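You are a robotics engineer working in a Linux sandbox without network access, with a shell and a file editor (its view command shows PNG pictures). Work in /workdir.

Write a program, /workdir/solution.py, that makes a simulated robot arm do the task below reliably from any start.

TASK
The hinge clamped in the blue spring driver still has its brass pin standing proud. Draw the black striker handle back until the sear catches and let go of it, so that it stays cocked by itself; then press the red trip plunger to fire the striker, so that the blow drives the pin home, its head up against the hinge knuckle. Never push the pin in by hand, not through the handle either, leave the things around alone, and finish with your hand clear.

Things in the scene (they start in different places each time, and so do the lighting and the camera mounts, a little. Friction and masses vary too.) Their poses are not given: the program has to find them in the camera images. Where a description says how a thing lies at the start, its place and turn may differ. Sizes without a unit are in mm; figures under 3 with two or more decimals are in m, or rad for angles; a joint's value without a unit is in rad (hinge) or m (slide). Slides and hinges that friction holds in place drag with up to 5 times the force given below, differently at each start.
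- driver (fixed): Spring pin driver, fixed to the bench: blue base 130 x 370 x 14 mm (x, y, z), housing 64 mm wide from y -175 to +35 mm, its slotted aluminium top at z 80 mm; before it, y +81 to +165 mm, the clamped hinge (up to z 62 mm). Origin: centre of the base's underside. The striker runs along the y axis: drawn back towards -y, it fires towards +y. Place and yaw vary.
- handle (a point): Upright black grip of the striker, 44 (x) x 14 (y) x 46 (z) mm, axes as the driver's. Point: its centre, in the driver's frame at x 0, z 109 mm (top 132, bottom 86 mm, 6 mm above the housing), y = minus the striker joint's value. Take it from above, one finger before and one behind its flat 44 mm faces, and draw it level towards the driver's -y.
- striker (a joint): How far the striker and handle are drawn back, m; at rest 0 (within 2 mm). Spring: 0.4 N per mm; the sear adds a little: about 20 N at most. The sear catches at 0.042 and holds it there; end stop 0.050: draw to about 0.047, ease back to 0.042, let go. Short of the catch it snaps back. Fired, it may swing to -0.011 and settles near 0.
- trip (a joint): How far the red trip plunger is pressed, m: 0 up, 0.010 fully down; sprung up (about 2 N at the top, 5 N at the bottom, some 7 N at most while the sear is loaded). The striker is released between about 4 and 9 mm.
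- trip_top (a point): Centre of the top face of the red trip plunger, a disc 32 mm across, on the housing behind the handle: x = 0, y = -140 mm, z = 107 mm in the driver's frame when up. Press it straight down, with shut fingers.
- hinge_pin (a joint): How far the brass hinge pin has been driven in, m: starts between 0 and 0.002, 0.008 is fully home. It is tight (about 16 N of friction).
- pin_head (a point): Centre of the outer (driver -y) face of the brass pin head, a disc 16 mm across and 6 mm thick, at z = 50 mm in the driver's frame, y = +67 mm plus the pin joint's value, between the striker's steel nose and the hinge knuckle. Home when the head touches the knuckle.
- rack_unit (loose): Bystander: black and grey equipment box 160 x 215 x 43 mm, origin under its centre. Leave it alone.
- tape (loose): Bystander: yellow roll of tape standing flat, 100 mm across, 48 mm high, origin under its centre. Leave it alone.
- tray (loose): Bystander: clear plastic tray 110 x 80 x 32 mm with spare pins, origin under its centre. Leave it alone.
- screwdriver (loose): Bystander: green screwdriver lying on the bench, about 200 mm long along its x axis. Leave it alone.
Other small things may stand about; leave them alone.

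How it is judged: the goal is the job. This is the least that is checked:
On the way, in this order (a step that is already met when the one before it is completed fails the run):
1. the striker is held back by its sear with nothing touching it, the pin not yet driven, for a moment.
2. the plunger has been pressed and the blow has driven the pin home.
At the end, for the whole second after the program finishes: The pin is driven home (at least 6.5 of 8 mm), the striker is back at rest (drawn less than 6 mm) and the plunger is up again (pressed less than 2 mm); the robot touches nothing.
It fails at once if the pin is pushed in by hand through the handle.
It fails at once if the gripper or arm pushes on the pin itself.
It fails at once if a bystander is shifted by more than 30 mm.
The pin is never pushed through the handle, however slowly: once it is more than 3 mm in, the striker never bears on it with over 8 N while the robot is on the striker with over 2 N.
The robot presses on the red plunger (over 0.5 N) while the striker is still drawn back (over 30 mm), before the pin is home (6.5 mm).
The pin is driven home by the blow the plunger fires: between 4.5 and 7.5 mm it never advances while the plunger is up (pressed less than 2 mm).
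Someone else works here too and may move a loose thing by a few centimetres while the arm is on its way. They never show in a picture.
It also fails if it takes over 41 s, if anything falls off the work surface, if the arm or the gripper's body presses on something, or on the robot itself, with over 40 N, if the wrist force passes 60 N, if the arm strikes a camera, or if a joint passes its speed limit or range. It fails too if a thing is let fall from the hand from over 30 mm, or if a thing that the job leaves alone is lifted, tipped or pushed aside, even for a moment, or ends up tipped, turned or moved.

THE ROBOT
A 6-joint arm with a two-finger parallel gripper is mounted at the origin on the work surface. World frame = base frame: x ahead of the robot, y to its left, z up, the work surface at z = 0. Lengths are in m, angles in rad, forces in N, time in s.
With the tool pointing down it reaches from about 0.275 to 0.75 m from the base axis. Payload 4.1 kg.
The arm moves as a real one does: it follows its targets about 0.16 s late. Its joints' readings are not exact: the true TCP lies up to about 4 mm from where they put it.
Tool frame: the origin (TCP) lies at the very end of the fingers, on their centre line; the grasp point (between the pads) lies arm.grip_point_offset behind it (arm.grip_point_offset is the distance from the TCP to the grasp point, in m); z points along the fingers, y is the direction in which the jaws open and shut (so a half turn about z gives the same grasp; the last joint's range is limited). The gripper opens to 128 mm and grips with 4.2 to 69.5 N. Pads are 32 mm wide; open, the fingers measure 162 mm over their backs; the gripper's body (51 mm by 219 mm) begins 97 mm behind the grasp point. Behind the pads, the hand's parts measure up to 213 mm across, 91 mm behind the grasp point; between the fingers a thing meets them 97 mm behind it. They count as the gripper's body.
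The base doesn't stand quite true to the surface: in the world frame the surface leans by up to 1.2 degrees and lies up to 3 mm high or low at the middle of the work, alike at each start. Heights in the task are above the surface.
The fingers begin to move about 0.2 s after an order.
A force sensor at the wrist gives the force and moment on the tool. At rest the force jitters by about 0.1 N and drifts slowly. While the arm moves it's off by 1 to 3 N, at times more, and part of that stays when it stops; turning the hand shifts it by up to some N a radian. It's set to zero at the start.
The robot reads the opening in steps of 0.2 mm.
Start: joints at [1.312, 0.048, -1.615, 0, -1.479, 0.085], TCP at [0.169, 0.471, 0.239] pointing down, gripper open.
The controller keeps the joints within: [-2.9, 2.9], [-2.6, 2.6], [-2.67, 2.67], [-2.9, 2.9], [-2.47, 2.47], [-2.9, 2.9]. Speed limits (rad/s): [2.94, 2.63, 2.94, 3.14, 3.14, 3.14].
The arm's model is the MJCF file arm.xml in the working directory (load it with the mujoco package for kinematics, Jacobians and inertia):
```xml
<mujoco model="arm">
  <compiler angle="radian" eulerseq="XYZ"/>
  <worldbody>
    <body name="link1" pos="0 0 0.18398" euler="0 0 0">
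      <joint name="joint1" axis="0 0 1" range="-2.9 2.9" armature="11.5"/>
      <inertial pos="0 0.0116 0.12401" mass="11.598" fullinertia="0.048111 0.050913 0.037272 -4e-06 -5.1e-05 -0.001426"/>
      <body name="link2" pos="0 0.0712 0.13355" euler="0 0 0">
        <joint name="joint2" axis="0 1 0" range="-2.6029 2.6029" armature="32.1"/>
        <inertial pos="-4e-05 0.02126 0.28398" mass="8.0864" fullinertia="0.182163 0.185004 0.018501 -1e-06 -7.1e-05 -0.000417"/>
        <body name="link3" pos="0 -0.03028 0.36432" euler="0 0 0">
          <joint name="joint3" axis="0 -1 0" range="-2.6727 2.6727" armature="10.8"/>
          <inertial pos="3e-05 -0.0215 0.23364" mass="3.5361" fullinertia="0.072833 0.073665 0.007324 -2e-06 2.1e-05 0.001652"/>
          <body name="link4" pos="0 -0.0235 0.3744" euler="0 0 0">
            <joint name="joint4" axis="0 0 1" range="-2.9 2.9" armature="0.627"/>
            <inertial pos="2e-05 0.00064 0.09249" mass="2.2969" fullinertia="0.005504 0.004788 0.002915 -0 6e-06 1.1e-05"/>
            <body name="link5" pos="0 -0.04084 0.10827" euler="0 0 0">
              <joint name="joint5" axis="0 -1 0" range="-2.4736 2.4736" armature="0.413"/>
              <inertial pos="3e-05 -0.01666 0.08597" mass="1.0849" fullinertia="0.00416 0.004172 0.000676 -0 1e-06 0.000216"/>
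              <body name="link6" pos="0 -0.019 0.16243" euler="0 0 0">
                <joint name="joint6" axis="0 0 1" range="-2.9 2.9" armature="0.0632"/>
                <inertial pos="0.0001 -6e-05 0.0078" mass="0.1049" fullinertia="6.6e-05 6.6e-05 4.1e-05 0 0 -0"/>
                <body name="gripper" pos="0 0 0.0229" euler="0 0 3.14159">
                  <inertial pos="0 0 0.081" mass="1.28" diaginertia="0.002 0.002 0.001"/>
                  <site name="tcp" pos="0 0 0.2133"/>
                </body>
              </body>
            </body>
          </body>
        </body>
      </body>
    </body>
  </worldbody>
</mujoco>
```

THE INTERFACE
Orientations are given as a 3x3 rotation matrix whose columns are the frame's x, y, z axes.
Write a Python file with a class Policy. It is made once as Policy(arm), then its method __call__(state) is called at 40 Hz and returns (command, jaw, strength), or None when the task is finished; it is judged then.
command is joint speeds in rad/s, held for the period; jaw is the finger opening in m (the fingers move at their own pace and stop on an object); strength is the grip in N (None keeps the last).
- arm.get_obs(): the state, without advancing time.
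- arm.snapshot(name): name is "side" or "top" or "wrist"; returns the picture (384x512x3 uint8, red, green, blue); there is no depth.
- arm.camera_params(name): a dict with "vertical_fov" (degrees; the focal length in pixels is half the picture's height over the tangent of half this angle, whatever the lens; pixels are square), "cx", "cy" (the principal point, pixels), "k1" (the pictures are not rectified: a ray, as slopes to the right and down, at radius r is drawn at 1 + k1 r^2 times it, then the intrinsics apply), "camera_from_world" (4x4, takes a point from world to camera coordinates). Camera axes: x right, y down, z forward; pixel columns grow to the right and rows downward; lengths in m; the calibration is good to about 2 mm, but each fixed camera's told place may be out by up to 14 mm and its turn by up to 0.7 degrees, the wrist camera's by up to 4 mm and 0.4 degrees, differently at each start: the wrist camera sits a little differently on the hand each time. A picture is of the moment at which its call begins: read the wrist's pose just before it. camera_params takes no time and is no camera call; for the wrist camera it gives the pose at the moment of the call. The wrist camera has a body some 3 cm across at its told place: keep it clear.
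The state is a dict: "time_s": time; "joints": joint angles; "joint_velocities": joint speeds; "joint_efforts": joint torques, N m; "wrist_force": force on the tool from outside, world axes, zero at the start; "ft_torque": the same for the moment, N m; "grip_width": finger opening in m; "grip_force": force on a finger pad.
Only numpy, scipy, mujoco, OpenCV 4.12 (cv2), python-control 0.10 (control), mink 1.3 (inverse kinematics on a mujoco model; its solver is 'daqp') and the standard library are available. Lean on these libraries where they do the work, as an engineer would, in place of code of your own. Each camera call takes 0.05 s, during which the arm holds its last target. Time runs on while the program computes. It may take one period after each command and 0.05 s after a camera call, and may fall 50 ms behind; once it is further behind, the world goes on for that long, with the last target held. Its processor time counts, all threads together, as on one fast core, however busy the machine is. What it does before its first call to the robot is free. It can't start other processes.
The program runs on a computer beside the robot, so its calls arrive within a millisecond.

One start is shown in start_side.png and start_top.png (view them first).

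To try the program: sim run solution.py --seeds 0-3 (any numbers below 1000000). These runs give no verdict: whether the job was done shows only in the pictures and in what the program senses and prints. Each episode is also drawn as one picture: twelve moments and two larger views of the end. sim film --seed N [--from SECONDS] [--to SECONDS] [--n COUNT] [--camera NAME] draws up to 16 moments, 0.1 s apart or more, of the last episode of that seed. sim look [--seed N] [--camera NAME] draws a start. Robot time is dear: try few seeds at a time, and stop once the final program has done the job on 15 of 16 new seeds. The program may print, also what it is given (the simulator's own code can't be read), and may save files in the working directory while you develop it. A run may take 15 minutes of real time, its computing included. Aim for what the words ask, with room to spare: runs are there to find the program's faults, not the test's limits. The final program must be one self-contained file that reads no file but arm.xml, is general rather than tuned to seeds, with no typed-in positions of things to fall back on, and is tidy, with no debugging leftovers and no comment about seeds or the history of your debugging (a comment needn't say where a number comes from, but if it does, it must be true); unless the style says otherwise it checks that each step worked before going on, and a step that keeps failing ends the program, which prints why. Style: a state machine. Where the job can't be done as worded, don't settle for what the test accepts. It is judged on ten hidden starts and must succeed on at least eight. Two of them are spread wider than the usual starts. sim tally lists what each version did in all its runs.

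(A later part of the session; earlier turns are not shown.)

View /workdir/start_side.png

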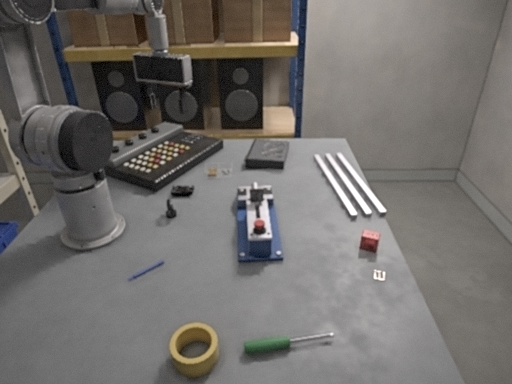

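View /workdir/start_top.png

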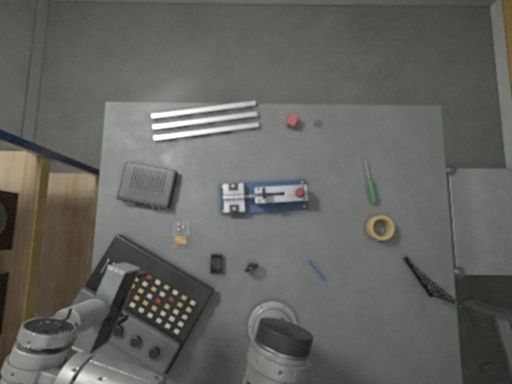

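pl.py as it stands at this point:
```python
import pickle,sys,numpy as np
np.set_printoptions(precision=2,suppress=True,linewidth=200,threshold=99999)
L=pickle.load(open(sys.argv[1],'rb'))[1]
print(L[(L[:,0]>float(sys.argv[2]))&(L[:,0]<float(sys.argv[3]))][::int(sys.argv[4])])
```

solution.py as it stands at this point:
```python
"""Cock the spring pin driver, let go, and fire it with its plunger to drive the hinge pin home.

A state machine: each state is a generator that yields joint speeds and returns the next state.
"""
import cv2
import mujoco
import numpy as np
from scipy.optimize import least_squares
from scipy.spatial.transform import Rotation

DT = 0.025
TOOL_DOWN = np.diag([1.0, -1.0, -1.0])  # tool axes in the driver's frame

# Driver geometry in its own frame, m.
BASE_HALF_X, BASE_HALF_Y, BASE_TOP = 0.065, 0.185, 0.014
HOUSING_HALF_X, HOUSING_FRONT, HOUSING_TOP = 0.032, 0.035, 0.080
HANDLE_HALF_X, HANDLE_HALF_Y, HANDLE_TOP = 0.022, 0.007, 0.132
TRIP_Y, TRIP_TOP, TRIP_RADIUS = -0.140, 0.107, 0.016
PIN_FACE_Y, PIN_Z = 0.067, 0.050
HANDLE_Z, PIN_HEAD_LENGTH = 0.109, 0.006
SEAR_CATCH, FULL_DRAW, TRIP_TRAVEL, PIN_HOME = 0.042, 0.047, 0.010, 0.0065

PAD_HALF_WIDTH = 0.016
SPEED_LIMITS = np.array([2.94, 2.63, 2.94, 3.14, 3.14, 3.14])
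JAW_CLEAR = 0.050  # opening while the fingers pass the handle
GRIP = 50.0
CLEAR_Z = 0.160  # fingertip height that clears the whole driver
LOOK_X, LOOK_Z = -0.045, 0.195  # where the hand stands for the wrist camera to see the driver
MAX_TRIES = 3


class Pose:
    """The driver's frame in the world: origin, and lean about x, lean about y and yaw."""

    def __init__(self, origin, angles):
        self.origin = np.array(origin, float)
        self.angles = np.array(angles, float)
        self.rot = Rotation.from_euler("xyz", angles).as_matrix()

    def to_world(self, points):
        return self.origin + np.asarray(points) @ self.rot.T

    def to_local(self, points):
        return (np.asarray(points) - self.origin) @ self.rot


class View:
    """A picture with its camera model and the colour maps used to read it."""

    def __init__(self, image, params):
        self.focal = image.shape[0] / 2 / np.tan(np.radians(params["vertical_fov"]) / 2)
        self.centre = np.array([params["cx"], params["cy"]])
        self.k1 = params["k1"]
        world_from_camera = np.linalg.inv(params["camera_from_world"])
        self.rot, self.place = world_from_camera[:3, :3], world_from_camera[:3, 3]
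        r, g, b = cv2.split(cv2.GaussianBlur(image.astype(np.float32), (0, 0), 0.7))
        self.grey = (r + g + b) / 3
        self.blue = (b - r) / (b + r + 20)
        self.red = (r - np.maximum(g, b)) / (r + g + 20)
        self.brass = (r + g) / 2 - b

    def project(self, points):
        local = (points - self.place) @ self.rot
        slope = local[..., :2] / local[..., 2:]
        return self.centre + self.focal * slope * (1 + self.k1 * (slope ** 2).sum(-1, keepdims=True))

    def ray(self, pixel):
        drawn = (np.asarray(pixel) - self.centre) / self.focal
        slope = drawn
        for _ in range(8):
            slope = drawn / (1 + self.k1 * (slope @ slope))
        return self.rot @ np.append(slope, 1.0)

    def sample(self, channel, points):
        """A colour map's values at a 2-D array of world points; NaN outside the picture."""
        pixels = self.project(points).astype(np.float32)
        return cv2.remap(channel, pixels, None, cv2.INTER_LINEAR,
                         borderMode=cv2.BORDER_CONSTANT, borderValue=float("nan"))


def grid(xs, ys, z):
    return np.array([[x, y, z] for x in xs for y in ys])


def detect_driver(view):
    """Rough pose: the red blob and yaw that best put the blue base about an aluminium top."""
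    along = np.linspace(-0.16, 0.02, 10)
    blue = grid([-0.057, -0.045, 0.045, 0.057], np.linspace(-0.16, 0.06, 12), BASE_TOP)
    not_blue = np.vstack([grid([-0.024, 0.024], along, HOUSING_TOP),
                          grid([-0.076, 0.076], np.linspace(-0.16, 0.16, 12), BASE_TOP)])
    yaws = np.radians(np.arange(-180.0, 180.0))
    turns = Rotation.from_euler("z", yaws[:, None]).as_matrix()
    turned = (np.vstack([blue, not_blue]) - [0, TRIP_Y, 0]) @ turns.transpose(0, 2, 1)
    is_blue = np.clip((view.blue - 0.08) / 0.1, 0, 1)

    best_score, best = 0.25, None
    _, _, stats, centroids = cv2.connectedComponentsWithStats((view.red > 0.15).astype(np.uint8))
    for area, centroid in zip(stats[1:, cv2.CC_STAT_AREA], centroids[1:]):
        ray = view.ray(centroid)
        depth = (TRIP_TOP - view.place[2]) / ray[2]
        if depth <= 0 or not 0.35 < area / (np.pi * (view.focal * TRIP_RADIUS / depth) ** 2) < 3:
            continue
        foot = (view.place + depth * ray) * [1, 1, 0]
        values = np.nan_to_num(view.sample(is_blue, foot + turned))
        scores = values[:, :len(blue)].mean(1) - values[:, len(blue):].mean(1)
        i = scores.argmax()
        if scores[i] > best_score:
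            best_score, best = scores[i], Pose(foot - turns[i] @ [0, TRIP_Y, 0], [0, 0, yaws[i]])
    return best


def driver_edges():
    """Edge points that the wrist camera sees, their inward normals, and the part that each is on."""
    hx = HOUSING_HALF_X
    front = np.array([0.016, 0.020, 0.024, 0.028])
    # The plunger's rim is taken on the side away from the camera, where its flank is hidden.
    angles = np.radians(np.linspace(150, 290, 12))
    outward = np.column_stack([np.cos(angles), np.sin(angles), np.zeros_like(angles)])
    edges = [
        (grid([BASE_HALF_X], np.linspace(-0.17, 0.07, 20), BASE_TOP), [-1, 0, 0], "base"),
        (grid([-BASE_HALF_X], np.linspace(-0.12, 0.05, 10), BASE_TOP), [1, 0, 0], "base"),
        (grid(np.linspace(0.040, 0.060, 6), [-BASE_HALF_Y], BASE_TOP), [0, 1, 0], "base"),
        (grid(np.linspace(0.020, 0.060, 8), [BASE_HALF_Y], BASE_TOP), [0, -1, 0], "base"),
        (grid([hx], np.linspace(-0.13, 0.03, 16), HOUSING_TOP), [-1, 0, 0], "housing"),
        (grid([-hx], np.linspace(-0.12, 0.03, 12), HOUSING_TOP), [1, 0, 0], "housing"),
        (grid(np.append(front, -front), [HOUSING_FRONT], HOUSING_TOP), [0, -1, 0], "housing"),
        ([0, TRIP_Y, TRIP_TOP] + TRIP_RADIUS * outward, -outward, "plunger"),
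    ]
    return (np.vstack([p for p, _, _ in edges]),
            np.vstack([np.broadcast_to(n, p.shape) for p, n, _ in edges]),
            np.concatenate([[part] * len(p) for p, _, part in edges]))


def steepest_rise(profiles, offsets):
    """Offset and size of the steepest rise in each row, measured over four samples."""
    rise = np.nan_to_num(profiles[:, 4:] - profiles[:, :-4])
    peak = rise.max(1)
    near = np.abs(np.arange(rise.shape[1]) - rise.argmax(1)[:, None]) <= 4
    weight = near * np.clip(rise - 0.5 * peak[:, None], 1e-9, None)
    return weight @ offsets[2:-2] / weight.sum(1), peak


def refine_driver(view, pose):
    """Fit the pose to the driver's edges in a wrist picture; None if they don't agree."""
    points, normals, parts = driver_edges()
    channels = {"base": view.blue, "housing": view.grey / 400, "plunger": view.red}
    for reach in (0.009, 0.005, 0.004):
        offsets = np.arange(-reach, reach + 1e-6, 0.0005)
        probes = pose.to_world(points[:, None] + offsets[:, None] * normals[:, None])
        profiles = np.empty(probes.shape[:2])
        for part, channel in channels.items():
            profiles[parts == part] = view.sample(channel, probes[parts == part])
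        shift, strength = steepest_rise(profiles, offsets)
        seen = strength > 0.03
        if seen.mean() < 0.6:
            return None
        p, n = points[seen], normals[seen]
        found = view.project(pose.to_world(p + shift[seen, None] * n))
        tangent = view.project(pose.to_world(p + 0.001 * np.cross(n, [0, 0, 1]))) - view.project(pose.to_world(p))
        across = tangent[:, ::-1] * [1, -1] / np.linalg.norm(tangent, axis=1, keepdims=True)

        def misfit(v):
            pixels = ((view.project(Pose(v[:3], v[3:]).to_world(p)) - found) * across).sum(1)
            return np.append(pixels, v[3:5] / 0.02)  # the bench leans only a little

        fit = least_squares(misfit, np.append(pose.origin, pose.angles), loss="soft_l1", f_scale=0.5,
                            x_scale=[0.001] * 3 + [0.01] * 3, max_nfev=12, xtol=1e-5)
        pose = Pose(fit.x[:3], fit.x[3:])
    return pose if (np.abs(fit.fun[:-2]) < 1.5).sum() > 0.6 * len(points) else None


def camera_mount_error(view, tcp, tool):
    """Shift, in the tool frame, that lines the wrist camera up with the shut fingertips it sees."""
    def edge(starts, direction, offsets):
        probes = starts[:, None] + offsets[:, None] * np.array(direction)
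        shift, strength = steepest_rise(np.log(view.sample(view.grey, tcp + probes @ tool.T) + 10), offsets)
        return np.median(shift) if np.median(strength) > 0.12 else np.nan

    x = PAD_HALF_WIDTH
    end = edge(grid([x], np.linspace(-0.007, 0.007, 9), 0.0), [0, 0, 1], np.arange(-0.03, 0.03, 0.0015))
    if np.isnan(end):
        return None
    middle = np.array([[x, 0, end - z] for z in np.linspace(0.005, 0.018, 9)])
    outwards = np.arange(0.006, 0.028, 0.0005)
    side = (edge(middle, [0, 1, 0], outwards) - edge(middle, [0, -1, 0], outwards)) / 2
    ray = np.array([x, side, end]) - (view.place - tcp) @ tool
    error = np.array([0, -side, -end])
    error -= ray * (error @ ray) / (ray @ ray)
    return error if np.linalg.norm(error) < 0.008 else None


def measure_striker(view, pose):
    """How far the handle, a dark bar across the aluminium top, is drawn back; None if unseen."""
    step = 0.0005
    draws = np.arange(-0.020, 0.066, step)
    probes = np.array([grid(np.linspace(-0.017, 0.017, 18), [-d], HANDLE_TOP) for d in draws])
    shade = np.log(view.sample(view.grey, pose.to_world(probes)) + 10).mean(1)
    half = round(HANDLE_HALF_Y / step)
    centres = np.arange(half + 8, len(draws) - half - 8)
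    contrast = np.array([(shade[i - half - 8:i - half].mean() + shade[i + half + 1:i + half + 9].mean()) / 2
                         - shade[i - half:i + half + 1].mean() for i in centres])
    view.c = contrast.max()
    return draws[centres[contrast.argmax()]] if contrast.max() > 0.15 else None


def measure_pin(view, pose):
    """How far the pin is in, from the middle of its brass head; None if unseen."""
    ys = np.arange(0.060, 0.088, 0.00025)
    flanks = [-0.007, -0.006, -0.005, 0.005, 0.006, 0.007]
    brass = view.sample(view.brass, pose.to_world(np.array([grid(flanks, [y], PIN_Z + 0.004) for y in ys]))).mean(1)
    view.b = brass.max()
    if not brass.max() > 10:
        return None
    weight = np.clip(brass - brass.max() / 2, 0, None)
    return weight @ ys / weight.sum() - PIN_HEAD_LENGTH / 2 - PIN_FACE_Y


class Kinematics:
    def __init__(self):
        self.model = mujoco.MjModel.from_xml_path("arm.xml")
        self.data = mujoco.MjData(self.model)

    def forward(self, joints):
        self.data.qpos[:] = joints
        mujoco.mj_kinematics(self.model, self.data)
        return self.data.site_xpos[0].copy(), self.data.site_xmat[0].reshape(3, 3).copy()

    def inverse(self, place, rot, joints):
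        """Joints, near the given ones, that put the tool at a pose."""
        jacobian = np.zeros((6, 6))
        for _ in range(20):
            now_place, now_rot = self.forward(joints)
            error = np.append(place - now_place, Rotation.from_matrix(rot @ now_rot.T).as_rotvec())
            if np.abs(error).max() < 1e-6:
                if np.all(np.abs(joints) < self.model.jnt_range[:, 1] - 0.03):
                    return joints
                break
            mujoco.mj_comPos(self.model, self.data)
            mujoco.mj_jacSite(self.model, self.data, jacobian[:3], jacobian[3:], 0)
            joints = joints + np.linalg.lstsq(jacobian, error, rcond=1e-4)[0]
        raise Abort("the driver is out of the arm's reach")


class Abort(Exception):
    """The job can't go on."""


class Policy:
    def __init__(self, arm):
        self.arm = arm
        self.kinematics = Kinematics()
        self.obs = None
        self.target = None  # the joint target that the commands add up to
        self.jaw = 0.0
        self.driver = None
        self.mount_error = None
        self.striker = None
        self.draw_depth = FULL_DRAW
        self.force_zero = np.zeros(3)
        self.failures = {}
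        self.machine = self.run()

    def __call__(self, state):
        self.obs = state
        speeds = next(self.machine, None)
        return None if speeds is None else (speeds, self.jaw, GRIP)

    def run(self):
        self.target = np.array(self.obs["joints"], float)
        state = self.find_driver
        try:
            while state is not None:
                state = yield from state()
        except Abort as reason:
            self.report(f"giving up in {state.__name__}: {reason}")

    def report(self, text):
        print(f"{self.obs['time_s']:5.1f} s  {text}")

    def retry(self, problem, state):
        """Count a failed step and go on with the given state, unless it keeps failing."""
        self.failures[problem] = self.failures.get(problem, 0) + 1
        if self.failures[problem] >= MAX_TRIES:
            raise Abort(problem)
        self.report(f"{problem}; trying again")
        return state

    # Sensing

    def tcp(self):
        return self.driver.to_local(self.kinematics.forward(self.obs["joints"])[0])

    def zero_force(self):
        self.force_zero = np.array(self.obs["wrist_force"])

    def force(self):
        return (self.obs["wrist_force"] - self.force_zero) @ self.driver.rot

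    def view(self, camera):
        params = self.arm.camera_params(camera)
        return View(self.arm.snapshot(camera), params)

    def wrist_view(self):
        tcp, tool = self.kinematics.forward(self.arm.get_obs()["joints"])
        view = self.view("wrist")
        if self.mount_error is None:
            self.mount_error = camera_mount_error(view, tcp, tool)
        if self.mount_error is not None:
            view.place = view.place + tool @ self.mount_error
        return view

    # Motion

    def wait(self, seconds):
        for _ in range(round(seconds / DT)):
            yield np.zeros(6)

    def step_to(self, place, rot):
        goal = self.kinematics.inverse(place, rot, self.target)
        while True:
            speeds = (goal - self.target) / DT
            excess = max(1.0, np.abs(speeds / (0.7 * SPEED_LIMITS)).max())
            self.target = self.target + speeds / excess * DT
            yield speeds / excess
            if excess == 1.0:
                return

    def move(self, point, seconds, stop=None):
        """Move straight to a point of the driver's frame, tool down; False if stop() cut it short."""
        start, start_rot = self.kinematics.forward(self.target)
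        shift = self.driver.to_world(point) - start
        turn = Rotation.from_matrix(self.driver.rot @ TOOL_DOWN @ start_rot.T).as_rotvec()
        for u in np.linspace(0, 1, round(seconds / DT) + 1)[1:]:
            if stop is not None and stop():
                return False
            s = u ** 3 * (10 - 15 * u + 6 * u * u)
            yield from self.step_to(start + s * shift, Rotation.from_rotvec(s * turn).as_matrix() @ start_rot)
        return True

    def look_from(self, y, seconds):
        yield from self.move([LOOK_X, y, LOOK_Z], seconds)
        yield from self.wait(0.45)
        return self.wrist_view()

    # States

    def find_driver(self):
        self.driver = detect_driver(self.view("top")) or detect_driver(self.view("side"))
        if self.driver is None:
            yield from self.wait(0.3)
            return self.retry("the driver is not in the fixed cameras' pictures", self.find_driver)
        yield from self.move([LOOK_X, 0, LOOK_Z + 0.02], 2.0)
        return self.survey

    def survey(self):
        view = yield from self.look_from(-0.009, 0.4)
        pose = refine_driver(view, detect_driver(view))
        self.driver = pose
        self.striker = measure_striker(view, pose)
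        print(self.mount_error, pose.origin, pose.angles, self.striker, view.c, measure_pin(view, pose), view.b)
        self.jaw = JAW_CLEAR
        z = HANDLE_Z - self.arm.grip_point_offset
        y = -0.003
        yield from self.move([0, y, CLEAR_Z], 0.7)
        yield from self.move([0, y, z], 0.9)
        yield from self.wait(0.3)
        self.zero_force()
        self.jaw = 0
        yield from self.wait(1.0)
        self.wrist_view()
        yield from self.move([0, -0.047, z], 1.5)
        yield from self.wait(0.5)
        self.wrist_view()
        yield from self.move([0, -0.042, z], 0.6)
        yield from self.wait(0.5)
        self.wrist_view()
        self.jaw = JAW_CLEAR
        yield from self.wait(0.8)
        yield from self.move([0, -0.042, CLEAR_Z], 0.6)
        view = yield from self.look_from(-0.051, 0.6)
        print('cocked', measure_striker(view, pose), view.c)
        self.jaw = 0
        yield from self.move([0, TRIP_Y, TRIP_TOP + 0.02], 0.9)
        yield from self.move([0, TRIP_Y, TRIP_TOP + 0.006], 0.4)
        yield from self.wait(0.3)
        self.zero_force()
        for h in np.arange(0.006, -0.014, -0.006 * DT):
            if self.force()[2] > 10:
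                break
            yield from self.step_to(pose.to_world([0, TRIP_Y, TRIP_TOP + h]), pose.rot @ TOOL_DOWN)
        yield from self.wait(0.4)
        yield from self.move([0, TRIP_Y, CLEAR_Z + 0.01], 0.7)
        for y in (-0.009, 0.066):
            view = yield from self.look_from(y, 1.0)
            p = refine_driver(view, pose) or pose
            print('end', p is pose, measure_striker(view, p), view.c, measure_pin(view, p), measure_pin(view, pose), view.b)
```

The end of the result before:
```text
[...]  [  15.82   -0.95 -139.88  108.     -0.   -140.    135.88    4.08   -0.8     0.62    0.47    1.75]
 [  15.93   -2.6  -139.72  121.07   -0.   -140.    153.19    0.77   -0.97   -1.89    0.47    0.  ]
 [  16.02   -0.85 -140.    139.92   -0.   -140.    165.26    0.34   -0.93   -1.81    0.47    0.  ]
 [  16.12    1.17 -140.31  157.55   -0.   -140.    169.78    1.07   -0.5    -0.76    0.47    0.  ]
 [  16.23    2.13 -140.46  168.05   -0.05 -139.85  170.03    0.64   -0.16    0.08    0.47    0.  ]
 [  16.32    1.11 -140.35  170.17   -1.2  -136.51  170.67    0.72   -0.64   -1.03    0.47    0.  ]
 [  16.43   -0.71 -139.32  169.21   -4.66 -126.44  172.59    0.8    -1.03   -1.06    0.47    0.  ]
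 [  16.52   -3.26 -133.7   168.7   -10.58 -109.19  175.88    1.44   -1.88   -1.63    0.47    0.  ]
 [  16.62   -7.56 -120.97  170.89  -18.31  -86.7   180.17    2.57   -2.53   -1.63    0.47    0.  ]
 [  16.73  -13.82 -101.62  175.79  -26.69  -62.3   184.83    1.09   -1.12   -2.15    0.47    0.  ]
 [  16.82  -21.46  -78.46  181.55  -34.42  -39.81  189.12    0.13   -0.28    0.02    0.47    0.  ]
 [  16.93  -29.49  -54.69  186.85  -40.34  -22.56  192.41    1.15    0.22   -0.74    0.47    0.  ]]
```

```bash
cd /workdir; python - <<'E'
s=open('solution.py').read()
s=s.replace("    view.c = contrast.max()\n","").replace("    view.b = brass.max()\n","")
a=s.index('DT = 0.025');b=s.index('class Pose')
s=s[:a]+'''# The driver, in its own frame (m).
BASE_HALF_X, BASE_HALF_Y, BASE_TOP = 0.065, 0.185, 0.014
HOUSING_HALF_X, HOUSING_FRONT, HOUSING_TOP = 0.032, 0.035, 0.080
HANDLE_HALF_Y, HANDLE_Z, HANDLE_TOP = 0.007, 0.109, 0.132
TRIP_Y, TRIP_TOP, TRIP_RADIUS, TRIP_TRAVEL = -0.140, 0.107, 0.016, 0.010
PIN_FACE_Y, PIN_Z, PIN_HEAD_LENGTH = 0.067, 0.050, 0.006
SEAR_CATCH, FULL_DRAW = 0.042, 0.047

# The robot.
DT = 0.025
LAG = 0.16
SPEED_LIMITS = np.array([2.94, 2.63, 2.94, 3.14, 3.14, 3.14])
PAD_HALF_WIDTH = 0.016
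TOOL_DOWN = np.diag([1.0, -1.0, -1.0])  # the tool's axes in the driver's frame

# The plan (m, N, s).
LOOK_X, LOOK_Y, LOOK_Z = -0.045, -0.009, 0.195  # TCP place that puts the camera over the handle
CLEAR_Z = 0.160  # fingertip height that clears the whole driver
JAW_CLEAR = 0.050  # opening while the fingers pass the handle
GRIP = 50.0
GRASP_DRAW = 0.003  # grasp a little behind rest, so that closing never pushes towards the pin
HEIGHT_MARGIN = 0.011  # allowance for error in the plunger's height
CREEP = 0.006  # speed while feeling for the sear or a stop, m/s
BUMP_FORCE = 8.0  # unexpected contact
SEAR_FORCE = 9.0  # the hand carries less than this once the sear has the spring
STOP_FORCE = 30.0  # more than spring and sear can pull
TRIP_TOUCH_FORCE, TRIP_BOTTOM_FORCE = 2.0, 9.5
PIN_HOME = 0.0073  # least reading taken as home, with room for the camera's error
MAX_TRIES = 3
LAST_BLOW_START, DEADLINE = 26.0, 36.0


'''+s[b:]
a=s.index('def camera_mount_error');b=s.index('def measure_striker')
s=s[:a]+'''def camera_mount_error(view, tcp, tool):
    """Shift, in the tool frame, that lines the wrist camera up with the shut fingertips it sees.

    None if their outline is not clear.
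    """
    def edge(starts, direction, offsets):
        probes = starts[:, None] + offsets[:, None] * np.array(direction)
        shift, strength = steepest_rise(np.log(view.sample(view.grey, tcp + probes @ tool.T) + 10), offsets)
        return np.where(strength > 0.12, shift, np.inf)

    x = PAD_HALF_WIDTH
    end = np.median(edge(grid([x], np.linspace(-0.007, 0.007, 9), 0.0), [0, 0, 1], np.arange(-0.03, 0.03, 0.0015)))
    if np.isinf(end):
        return None
    middle = np.array([[x, 0, end - z] for z in np.linspace(0.005, 0.018, 9)])
    outwards = np.arange(0.006, 0.028, 0.0005)
    right, left = (np.median(edge(middle, [0, sign, 0], outwards)) for sign in (1, -1))
    if not abs(right + left - SHUT_TIP_WIDTH) < 0.003:
        return None
    error = -np.array([0, (right - left) / 2, end])
    ray = np.array([x, 0, 0]) - error - (view.place - tcp) @ tool
    error -= ray * (error @ ray) / (ray @ ray)  # the picture tells nothing along the line of sight
    return error if np.linalg.norm(error) < 0.008 else None


'''+s[b:]
s=s.replace("PAD_HALF_WIDTH = 0.016\n","PAD_HALF_WIDTH = 0.016\nSHUT_TIP_WIDTH = 0.033  # over the backs of the shut fingers, near their ends\n")
s=s.replace('''class Abort(Exception):
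    """The job can't go on."""


''','').replace('class Pose:','''class Abort(Exception):
    """The job can't go on."""


class Pose:''')
a=s.index('class Policy')
s=s[:a]+'''class Policy:
    def __init__(self, arm):
        self.arm = arm
        self.kinematics = Kinematics()
        self.grasp_z = HANDLE_Z - arm.grip_point_offset
        self.obs = None
        self.target = None  # the joint target that the commands add up to
        self.jaw = 0.0
        self.holding = False
        self.driver = None
        self.mount_error = None
        self.force_zero = np.zeros(3)
        self.failures = Counter()
        self.machine = self.run()

    def __call__(self, state):
        self.obs = state
        speeds = next(self.machine, None)
        return None if speeds is None else (speeds, self.jaw, GRIP)

    def run(self):
        self.target = np.array(self.obs["joints"], float)
        state = self.find_driver
        try:
            while state is not None:
                if self.obs["time_s"] > DEADLINE:
                    raise Abort("out of time")
                state = yield from state()
        except Abort as reason:
            self.report(f"giving up in {state.__name__}: {reason}")
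            if self.holding:
                yield from self.put_handle_back()

    def report(self, text):
        print(f"{self.obs['time_s']:5.1f} s  {text}")

    def retry(self, problem, state):
        """Count a failed step and go on with the given state, unless it keeps failing."""
        self.failures[problem] += 1
        if self.failures[problem] >= MAX_TRIES:
            raise Abort(problem)
        self.report(f"{problem}; trying again")
        return state

    # Sensing. Places and forces are in the driver's frame.

    def tcp(self):
        return self.driver.to_local(self.kinematics.forward(self.obs["joints"])[0])

    def aim(self):
        return self.driver.to_local(self.kinematics.forward(self.target)[0])

    def drawn(self):
        return -self.tcp()[1]

    def zero_force(self):
        self.force_zero = np.array(self.obs["wrist_force"])

    def force(self):
        return (self.obs["wrist_force"] - self.force_zero) @ self.driver.rot

    def pull(self):
        return self.force()[1]

    def bumped(self):
        return np.linalg.norm(self.force()) > BUMP_FORCE

    def view(self, camera):
        params = self.arm.camera_params(camera)
        return View(self.arm.snapshot(camera), params)

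    def wrist_view(self):
        """A wrist picture, corrected for the camera's mounting once the fingertips have shown it."""
        tcp, tool = self.kinematics.forward(self.arm.get_obs()["joints"])
        view = self.view("wrist")
        if self.mount_error is None:
            self.mount_error = camera_mount_error(view, tcp, tool)
        if self.mount_error is not None:
            view.place = view.place + tool @ self.mount_error
        return view

    # Motion, with the tool square to the driver.

    def wait(self, seconds):
        for _ in range(round(seconds / DT)):
            yield np.zeros(6)

    def step_to(self, place, rot):
        goal = self.kinematics.inverse(place, rot, self.target)
        periods = max(1, int(np.ceil(np.abs((goal - self.target) / (0.7 * SPEED_LIMITS * DT)).max())))
        speeds = (goal - self.target) / (periods * DT)
        self.target = goal
        for _ in range(periods):
            yield speeds

    def move(self, point, seconds, stop=lambda: False):
        """Move smoothly along a straight line; returns whether stop() cut it short."""
        start, start_rot = self.kinematics.forward(self.target)
        shift = self.driver.to_world(point) - start
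        turn = Rotation.from_matrix(self.driver.rot @ TOOL_DOWN @ start_rot.T).as_rotvec()
        for u in np.linspace(0, 1, round(seconds / DT) + 1)[1:]:
            if stop():
                return True
            s = u ** 3 * (10 - 15 * u + 6 * u * u)
            yield from self.step_to(start + s * shift, Rotation.from_rotvec(s * turn).as_matrix() @ start_rot)
        return False

    def creep(self, point, speed, stop):
        """Move at a steady speed towards a point; returns whether stop() came true on the way."""
        start = self.aim()
        steps = int(np.ceil(np.linalg.norm(point - start) / (speed * DT)))
        for waypoint in np.linspace(start, point, steps + 1)[1:]:
            if stop():
                return True
            yield from self.step_to(self.driver.to_world(waypoint), self.driver.rot @ TOOL_DOWN)
        return stop()

    def rise(self):
        yield from self.move([*self.aim()[:2], CLEAR_Z], 0.7)

    def look(self, seconds, draw=0.0, x=LOOK_X):
        """Take a wrist picture from above where the handle stands at the given draw."""
        yield from self.move([x, LOOK_Y - draw, LOOK_Z], seconds)
        yield from self.wait(0.45)
        return self.wrist_view()

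    def handle_at(self, draw):
        return [0, -draw, self.grasp_z]

    def let_go(self):
        self.jaw = JAW_CLEAR
        self.holding = False
        yield from self.wait(0.6)
        if self.obs["grip_width"] < 0.8 * JAW_CLEAR:
            raise Abort("the fingers do not open")
        yield from self.rise()

    def put_handle_back(self):
        """Ease the handle forward until it stops pulling, so that it can't snap onto the pin."""
        yield from self.creep(self.handle_at(GRASP_DRAW), 3 * CREEP, lambda: self.pull() < 1.0)
        yield from self.let_go()

    # States

    def find_driver(self):
        self.driver = detect_driver(self.view("top")) or detect_driver(self.view("side"))
        if self.driver is None:
            yield from self.wait(0.3)
            return self.retry("the fixed cameras do not show the driver", self.find_driver)
        yield from self.move([LOOK_X, LOOK_Y, LOOK_Z + 0.03], 2.2)
        return self.survey

    def survey(self):
        """Locate the driver closely. Each new try stands elsewhere, for another background."""
        problem = "the wrist camera does not show the driver and the fingertips clearly"
        view = yield from self.look(0.6, x=LOOK_X + 0.02 * self.failures[problem])
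        rough = detect_driver(view)
        pose = rough and refine_driver(view, rough)
        self.driver = pose or rough or self.driver
        if pose is None or self.mount_error is None:
            return self.retry(problem, self.survey)
        if np.linalg.norm(self.tcp()[:2] - [LOOK_X, LOOK_Y]) > 0.045:
            return self.retry("the hand is not over the driver", self.survey)
        return self.grasp_handle

    def grasp_handle(self):
        self.jaw = JAW_CLEAR
        yield from self.move([0, -GRASP_DRAW, CLEAR_Z], 0.8)
        self.zero_force()
        blocked = yield from self.move(self.handle_at(GRASP_DRAW), 1.1, stop=self.bumped)
        if not blocked:
            yield from self.wait(0.3)
            self.zero_force()
            self.jaw = 0.0
            yield from self.wait(0.6)
            if abs(self.obs["grip_width"] - 2 * HANDLE_HALF_Y) < 0.003 and self.obs["grip_force"] > GRIP / 2:
                self.holding = True
                return self.draw_striker
        yield from self.let_go()
        self.jaw = 0.0
        return self.retry("the fingers did not get the handle", self.survey)

    def draw_striker(self):
        """The arm gives under the spring, so the last of the draw goes by the measured place."""
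        depth = FULL_DRAW + 0.001 * self.failures["the sear does not catch"]

        def at_stop():
            return self.pull() > STOP_FORCE

        def far_enough():
            return at_stop() or self.drawn() > depth - CREEP * LAG

        yield from self.move(self.handle_at(depth), 1.5, stop=at_stop)
        yield from self.creep(self.handle_at(depth + 0.008), CREEP, far_enough)
        yield from self.wait(0.3)
        self.report(f"drawn {self.drawn() * 1000:.1f} mm against {self.pull():.1f} N")
        if self.pull() < SEAR_FORCE:
            yield from self.put_handle_back()
            self.jaw = 0.0
            return self.retry("the spring does not pull on the hand", self.survey)
        return self.seat_on_sear

    def seat_on_sear(self):
        def unloaded():
            return self.pull() < SEAR_FORCE

        yield from self.move(self.handle_at(SEAR_CATCH), 0.7)
        yield from self.wait(0.3)
        if (yield from self.creep(self.handle_at(SEAR_CATCH - 0.004), CREEP, unloaded)):
            return self.release_handle
        return self.retry("the sear does not catch", self.draw_striker)

    def release_handle(self):
        yield from self.let_go()
        self.jaw = 0.0
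        return self.check_cocked

    def check_cocked(self):
        view = yield from self.look(0.7, draw=SEAR_CATCH)
        striker = measure_striker(view, self.driver)
        if striker is None:
            return self.retry("the cocked handle is not to be seen", self.check_cocked)
        if striker < SEAR_CATCH - 0.010:
            return self.retry("the striker does not stay cocked", self.survey)
        self.report(f"cocked at {striker * 1000:.1f} mm, hand off")
        return self.press_plunger

    def press_plunger(self):
        """Feel for the plunger, press it to its stop and hold it there while the blow lands."""
        lowest = [0, TRIP_Y, TRIP_TOP - TRIP_TRAVEL - HEIGHT_MARGIN]
        yield from self.move([0, TRIP_Y, CLEAR_Z], 0.8)
        yield from self.move([0, TRIP_Y, TRIP_TOP + HEIGHT_MARGIN], 0.7)
        yield from self.wait(0.25)
        self.zero_force()
        yield from self.creep(lowest, 2.5 * CREEP, lambda: self.force()[2] > TRIP_TOUCH_FORCE)
        bottomed = yield from self.creep(lowest, CREEP, lambda: self.force()[2] > TRIP_BOTTOM_FORCE)
        yield from self.wait(0.3)
        yield from self.rise()
        if not bottomed:
            return self.retry("the fingers did not feel the plunger's stop", self.check_blow)
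        return self.check_blow

    def check_blow(self):
        view = yield from self.look(1.0)
        pose = refine_driver(view, self.driver) or self.driver
        striker, pin = measure_striker(view, pose), measure_pin(view, pose)
        if striker is None or pin is None:
            return self.retry("the handle or the pin is not to be seen", self.check_blow)
        self.report(f"striker at {striker * 1000:.1f} mm, pin in {pin * 1000:.1f} mm")
        if striker > SEAR_CATCH / 2:
            return self.retry("the plunger does not fire the striker", self.press_plunger)
        if abs(striker) > 0.006:
            return self.retry("the striker is not back at rest", self.check_blow)
        if pin < PIN_HOME:
            if self.obs["time_s"] > LAST_BLOW_START:
                raise Abort("the pin is not home and there is no time for another blow")
            return self.retry("the blow did not drive the pin home", self.grasp_handle)
        self.report("done: the pin is home and the hand is clear")
        return None
'''
s=s.replace('import cv2\n','from collections import Counter\n\nimport cv2\n',1)
open('solution.py','w').write(s)
E
cat > t4.py <<'E'
import pickle,glob
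src=open('solution.py').read().replace("    if not abs(right + left","    print(right+left,end=' ')\n    if not abs(right + left");exec(src)
for f in sorted(glob.glob('d/*.pkl')):
    sh=pickle.load(open(f,'rb'))[0]
    for c,im,p,o,fk in sh:
        if c=='wrist' and o['grip_width']<.002: print(f,camera_mount_error(View(im,p),*fk))
E
python t4.py
```

```text
0.03145918756005984 d/p_0.pkl [0.00252813 0.00279102 0.00074962]
0.0314430479964202 d/p_0.pkl [0.00271563 0.00282893 0.00081415]
0.03271152122620172 d/p_1.pkl [ 0.00325021 -0.00165881  0.00118503]
0.031052669288775533 d/p_1.pkl [ 0.00332754 -0.00020726  0.00113018]
0.03265557442669642 d/r_2.pkl [-0.00076612  0.00016787 -0.00024749]
0.03265760512126013 d/r_2.pkl [-0.00074212  0.00015354 -0.00023943]
0.03257188468617485 d/r_2.pkl [-0.00073674  0.00019113 -0.00023944]
0.03262161569900078 d/r_3.pkl [ 0.00130443 -0.00017065  0.00043196]
0.032611212271632786 d/r_3.pkl [ 0.00123474 -0.00013043  0.00040687]
0.03253704330380683 d/r_3.pkl [ 0.00125036 -0.00010575  0.00041088]
```

```bash
cd /workdir; sed -i 's/SHUT_TIP_WIDTH = 0.033/SHUT_TIP_WIDTH = 0.032/' solution.py; cat solution.py hook.py > dev.py; sim run dev.py --seeds 10-13
```

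```text
seed 10: ran (19.47 s)
  peaks (forces smoothed over 0.04 s; joint_speed as a share of its limit): {'wrist_N': 24.36, 'joint_speed': 0.48}
  printed:
      8.5 s  drawn 46.9 mm against 19.2 N
     11.9 s  cocked at 42.5 mm, hand off
     18.1 s  striker at 1.5 mm, pin in 8.8 mm
     18.1 s  done: the pin is home and the hand is clear
    d/r_7.pkl
seed 11: ran (18.87 s)
  peaks (forces smoothed over 0.04 s; joint_speed as a share of its limit): {'wrist_N': 21.89, 'joint_speed': 0.46}
  printed:
      8.5 s  drawn 47.0 mm against 19.2 N
     11.9 s  cocked at 41.0 mm, hand off
     17.5 s  striker at 0.0 mm, pin in 8.8 mm
     17.5 s  done: the pin is home and the hand is clear
    d/r_4.pkl
seed 12: ran (19.72 s)
  peaks (forces smoothed over 0.04 s; joint_speed as a share of its limit): {'wrist_N': 23.89, 'joint_speed': 0.24}
  printed:
      8.4 s  drawn 46.9 mm against 19.1 N
     11.9 s  cocked at 41.0 mm, hand off
     18.4 s  striker at 0.0 mm, pin in 8.4 mm
     18.4 s  done: the pin is home and the hand is clear
    d/r_5.pkl
seed 13: ran (19.95 s)
  peaks (forces smoothed over 0.04 s; joint_speed as a share of its limit): {'wrist_N': 20.74, 'joint_speed': 0.37}
  printed:
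      8.6 s  drawn 46.9 mm against 19.2 N
     12.0 s  cocked at 42.5 mm, hand off
     18.6 s  striker at 1.5 mm, pin in 8.5 mm
     18.6 s  done: the pin is home and the hand is clear
    d/r_6.pkl
seed 10 drawn, picture: /workdir/pics/film_9_10.png
seed 11 drawn, picture: /workdir/pics/film_9_11.png
seed 12 drawn, picture: /workdir/pics/film_9_12.png
seed 13 drawn, picture: /workdir/pics/film_9_13.png
4 run
```

View /workdir/pics/film_9_10.png

```bash
cd /workdir; python - <<'E'
import pickle,numpy as np
np.set_printoptions(precision=2,suppress=True,linewidth=200)
for k in (4,5,6,7):
    sh,L,o,a,me=pickle.load(open(f'd/r_{k}.pkl','rb'))
    p=L[(L[:,0]>13.7)&(L[:,9]>2.5)&(L[:,3]<125)]
    g=L[(L[:,0]>4)&(L[:,0]<10)&(L[:,11]>10)]
    print(o,np.degrees(a),me*1e3,'touch z',p[0,3],'bottom',p[:,3].min(),'Fz',p[:,9].max(),'grip F',g[2,7:10],'release',g[-1,[2,8]])
E
python pl.py d/r_7.pkl 13.3 17.2 4
```

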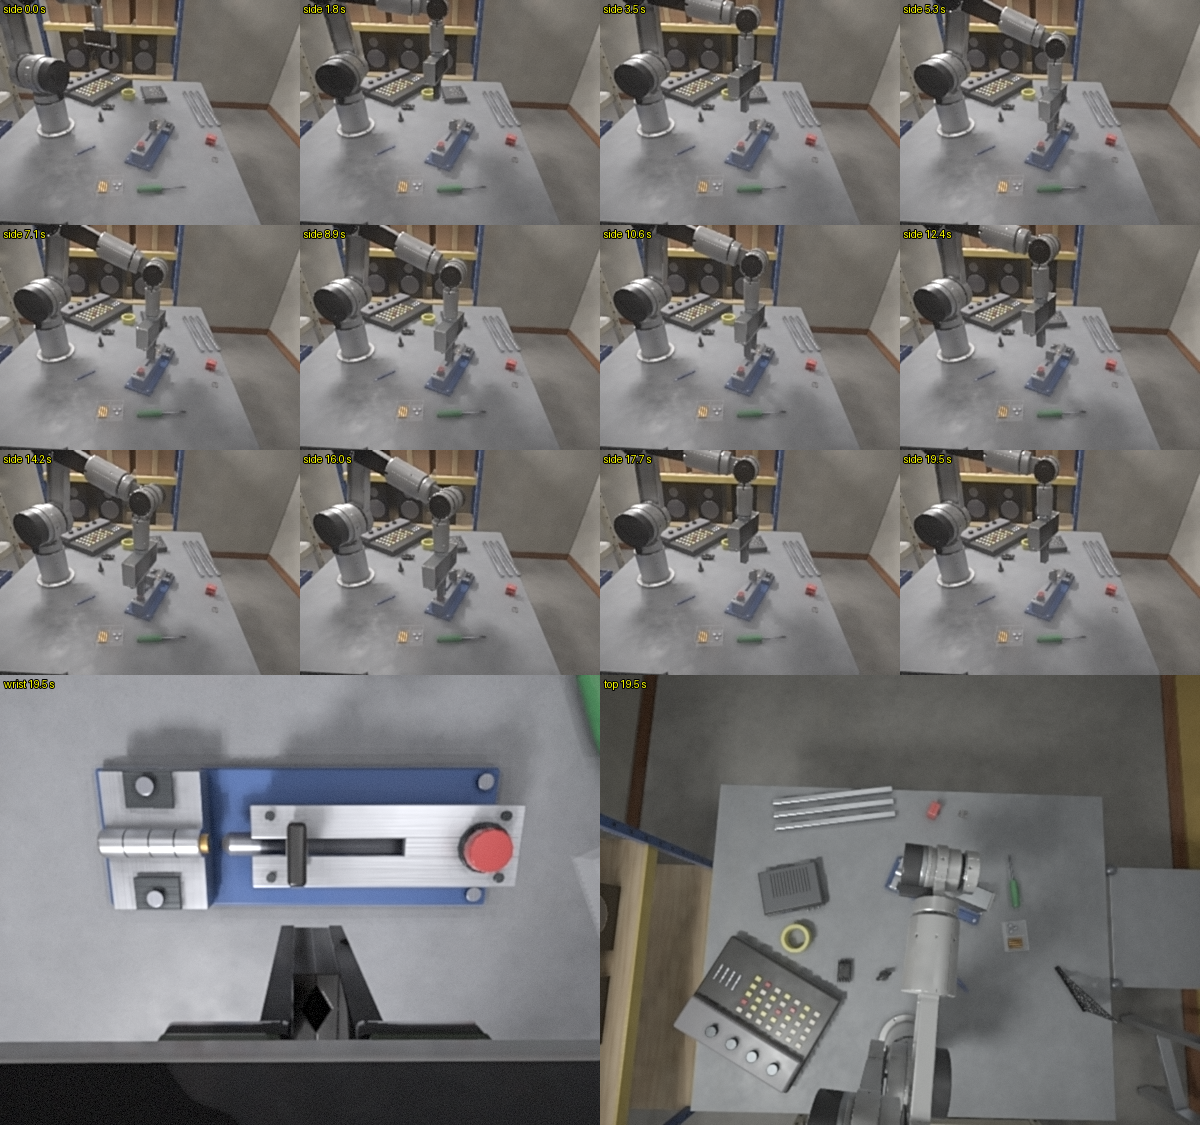

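```text
[ 0.54 -0.07 -0.  ] [ -0.45  -0.54 -19.48] [ 3.21 -1.23  1.14] touch z 111.5409737190564 bottom 105.10313540851354 Fz 10.359810814367208 grip F [-0.19  1.31  0.17] release [-41.42   6.63]
[0.42 0.18 0.  ] [-0.22 -0.69  3.81] [0.35 0.5  0.09] touch z 108.37579407600225 bottom 98.25970107676595 Fz 19.05601873412485 grip F [-1.46  1.03  1.64] release [-42.17   3.37]
[0.62 0.05 0.  ] [-0.79 -1.05 -6.11] [ 1.21 -2.15  0.52] touch z 107.30119602736715 bottom 97.31880479063366 Fz 15.166930526763958 grip F [-0.72  1.2   0.52] release [-42.     3.38]
[ 0.55 -0.1  -0.  ] [  0.06  -0.87 -20.43] [2.33 2.89 0.68] touch z 112.84360185647911 bottom 102.78967404341532 Fz 15.867669769848161 grip F [-0.93  0.93  1.06] release [-42.09   4.  ]
[[  13.32   -0.34 -139.53  133.35   -0.   -140.    119.8     0.37   -0.24   -0.35    0.47    0.  ]
 [  13.43   -1.71 -139.55  122.85   -0.   -140.    118.02   -0.12   -0.39   -0.55    0.47    0.  ]
 [  13.53   -1.77 -139.56  117.84   -0.   -140.    118.     -0.06    0.18   -0.36    0.47    0.  ]
 [  13.62   -0.68 -139.55  117.48   -0.   -140.    118.     -0.14    0.01   -0.01    0.47    0.  ]
 [  13.72   -0.1  -139.67  117.96   -0.   -140.    117.63    0.      0.      0.      0.47    0.  ]
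 [  13.82    0.26 -139.83  118.28   -0.   -140.    116.14    0.04   -0.14    0.      0.47    0.  ]
 [  13.93    0.96 -139.93  118.21   -0.   -140.    114.65    0.2     0.1     0.09    0.47    0.  ]
 [  14.03    1.07 -139.98  117.11   -0.   -140.    113.16    0.15    0.     -0.31    0.47    0.  ]
 [  14.12    0.49 -140.01  114.97   -0.   -140.    111.67    0.11   -0.08   -0.17    0.47    0.  ]
 [  14.22    0.06 -140.03  112.84   -0.   -140.    110.41    0.16   -0.22    4.48    0.47    2.59]
 [  14.32    0.11 -140.03  111.57   -0.   -140.    109.81   -1.23    0.39    5.31    0.47    2.79]
 [  14.43    0.11 -140.04  110.73   -0.   -140.    109.21   -1.46    0.06    5.5     0.47    2.91]
 [  14.53    0.12 -140.04  110.11   -0.   -140.    108.61   -1.46   -0.07    5.89    0.47    3.01]
 [  14.62    0.13 -140.04  109.55   -0.   -140.    108.01   -1.46    0.      4.96    0.47    2.72]
 [  14.72    0.12 -140.03  108.87   -0.   -140.    107.41   -1.24    0.01    3.73    0.47    1.89]
 [  14.82    0.09 -140.03  107.98   -0.   -140.    106.81   -0.47    0.19    0.46    0.47    0.53]
 [  14.93    0.04 -140.05  107.12   -0.   -140.    106.22    0.85    0.66    6.73    0.47    3.71]
 [  15.03    0.07 -140.05  106.72   -0.   -140.    105.62   -0.74   -0.06    3.7     0.47    2.  ]
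 [  15.12    0.08 -140.05  106.26   -0.   -140.    105.02   -0.77   -0.2     3.8     0.47    2.06]
 [  15.22    0.07 -140.05  105.6    -0.   -140.    104.42   -0.85   -0.08    4.06    0.47    2.16]
 [  15.32    0.07 -140.05  104.94   -0.   -140.    103.82   -0.77   -0.23    4.15    0.47    2.26]
 [  15.43    0.07 -140.05  104.32   -0.   -140.    103.22   -0.77   -0.12    4.39    0.47    2.35]
 [  15.53    0.07 -140.06  103.71   -0.   -140.    102.62   -0.67   -0.24    4.64    0.47    2.44]
 [  15.62    0.07 -140.06  103.11   -0.   -140.    102.02   -0.74   -0.3     4.74    0.47    2.53]
 [  15.72    0.12 -140.08  102.81   -0.   -140.    101.87   -2.05   -0.49   14.87    0.47    7.53]
 [  15.82    0.15 -140.08  102.79   -0.   -140.    101.87   -2.8    -0.48   15.63    0.47    7.98]
 [  15.93    0.16 -140.08  102.79   -0.   -140.    101.87   -3.13   -0.56   15.76    0.47    8.05]
 [  16.02    0.16 -140.08  102.79   -0.   -140.    102.48   -3.32   -0.72   15.82    0.47    8.08]
 [  16.12    0.16 -140.08  102.79   -0.   -140.    107.89   -3.35   -0.59   15.78    0.47    8.08]
 [  16.23   -0.07 -140.06  103.54   -0.   -140.    119.61    2.98   -0.51    4.4     0.47    2.44]
 [  16.32   -1.01 -140.04  109.29   -0.   -140.    134.82    3.12    0.08    1.82    0.47    1.56]
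 [  16.43   -2.04 -140.02  122.05   -0.   -140.    148.81   -0.18    0.51   -0.87    0.47    0.  ]
 [  16.52   -0.06 -140.    138.68   -0.   -140.    157.51    0.25   -0.02    0.23    0.47    0.  ]
 [  16.62    1.96 -139.98  153.04   -0.   -140.    159.97   -0.01    0.27    1.12    0.47    0.  ]
 [  16.73    2.35 -139.97  160.04   -0.17 -139.51  160.13    0.24    0.28    1.01    0.47    0.  ]
 [  16.82    0.84 -139.97  160.43   -1.82 -134.69  161.42    0.06   -0.01    0.22    0.47    0.  ]
 [  16.93   -1.08 -138.49  159.58   -5.92 -122.76  164.61    0.55   -0.77   -0.2     0.47    0.  ]
 [  17.02   -4.17 -131.35  160.16  -12.38 -103.95  169.63    0.22   -0.75   -0.78    0.47    0.  ]
 [  17.12   -9.02 -116.76  164.06  -20.39  -80.63  175.86   -0.58   -1.38   -0.4     0.47    0.  ]]
```

```bash
cd /workdir; python - <<'E'
s=open('solution.py').read()
s=s.replace('''        lowest = [0, TRIP_Y, TRIP_TOP - TRIP_TRAVEL - HEIGHT_MARGIN]
''','''        def bottomed():
            return self.force()[2] > TRIP_BOTTOM_FORCE

        lowest = [0, TRIP_Y, TRIP_TOP - TRIP_TRAVEL - HEIGHT_MARGIN]
''')
s=s.replace('''        bottomed = yield from self.creep(lowest, CREEP, lambda: self.force()[2] > TRIP_BOTTOM_FORCE)
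        yield from self.wait(0.3)
        yield from self.rise()
        if not bottomed:
''','''        for _ in range(MAX_TRIES):  # the jolt of the blow can feel like the stop, but it doesn't last
            yield from self.creep(lowest, CREEP, bottomed)
            yield from self.wait(0.3)
            pressed = bottomed()
            if pressed:
                break
        yield from self.rise()
        if not pressed:
''')
open('solution.py','w').write(s)
E
sed 's/SEAR_CATCH, FULL_DRAW = 0.042, 0.047/SEAR_CATCH, FULL_DRAW = 0.032, 0.035/' solution.py > f1.py; sed 's/PIN_HOME = 0.0073/PIN_HOME = 0.02/' solution.py > f2.py; sim run f1.py --seeds 20; sim run f2.py --seeds 21
```

```text
seed 20: ran (21.85 s)
  peaks (forces smoothed over 0.04 s; joint_speed as a share of its limit): {'wrist_N': 21.03, 'joint_speed': 0.43}
  printed:
      8.4 s  drawn 35.0 mm against 15.1 N
     10.1 s  the sear does not catch; trying again
     12.3 s  drawn 35.9 mm against 15.3 N
     13.9 s  the sear does not catch; trying again
     16.2 s  drawn 36.9 mm against 16.2 N
     17.9 s  giving up in seat_on_sear: the sear does not catch
seed 20 drawn, picture: /workdir/pics/film_10_20.png
1 run
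seed 21: ran (35.35 s)
  peaks (forces smoothed over 0.04 s; joint_speed as a share of its limit): {'wrist_N': 19.84, 'joint_speed': 0.39}
  printed:
      8.6 s  drawn 46.9 mm against 19.4 N
     12.1 s  cocked at 42.0 mm, hand off
     18.6 s  striker at 2.0 mm, pin in 8.9 mm
     18.6 s  the blow did not drive the pin home; trying again
     24.0 s  drawn 46.9 mm against 19.6 N
     27.4 s  cocked at 42.0 mm, hand off
     34.0 s  striker at 0.0 mm, pin in 9.1 mm
     34.0 s  giving up in check_blow: the pin is not home and there is no time for another blow
seed 21 drawn, picture: /workdir/pics/film_11_21.png
1 run
```

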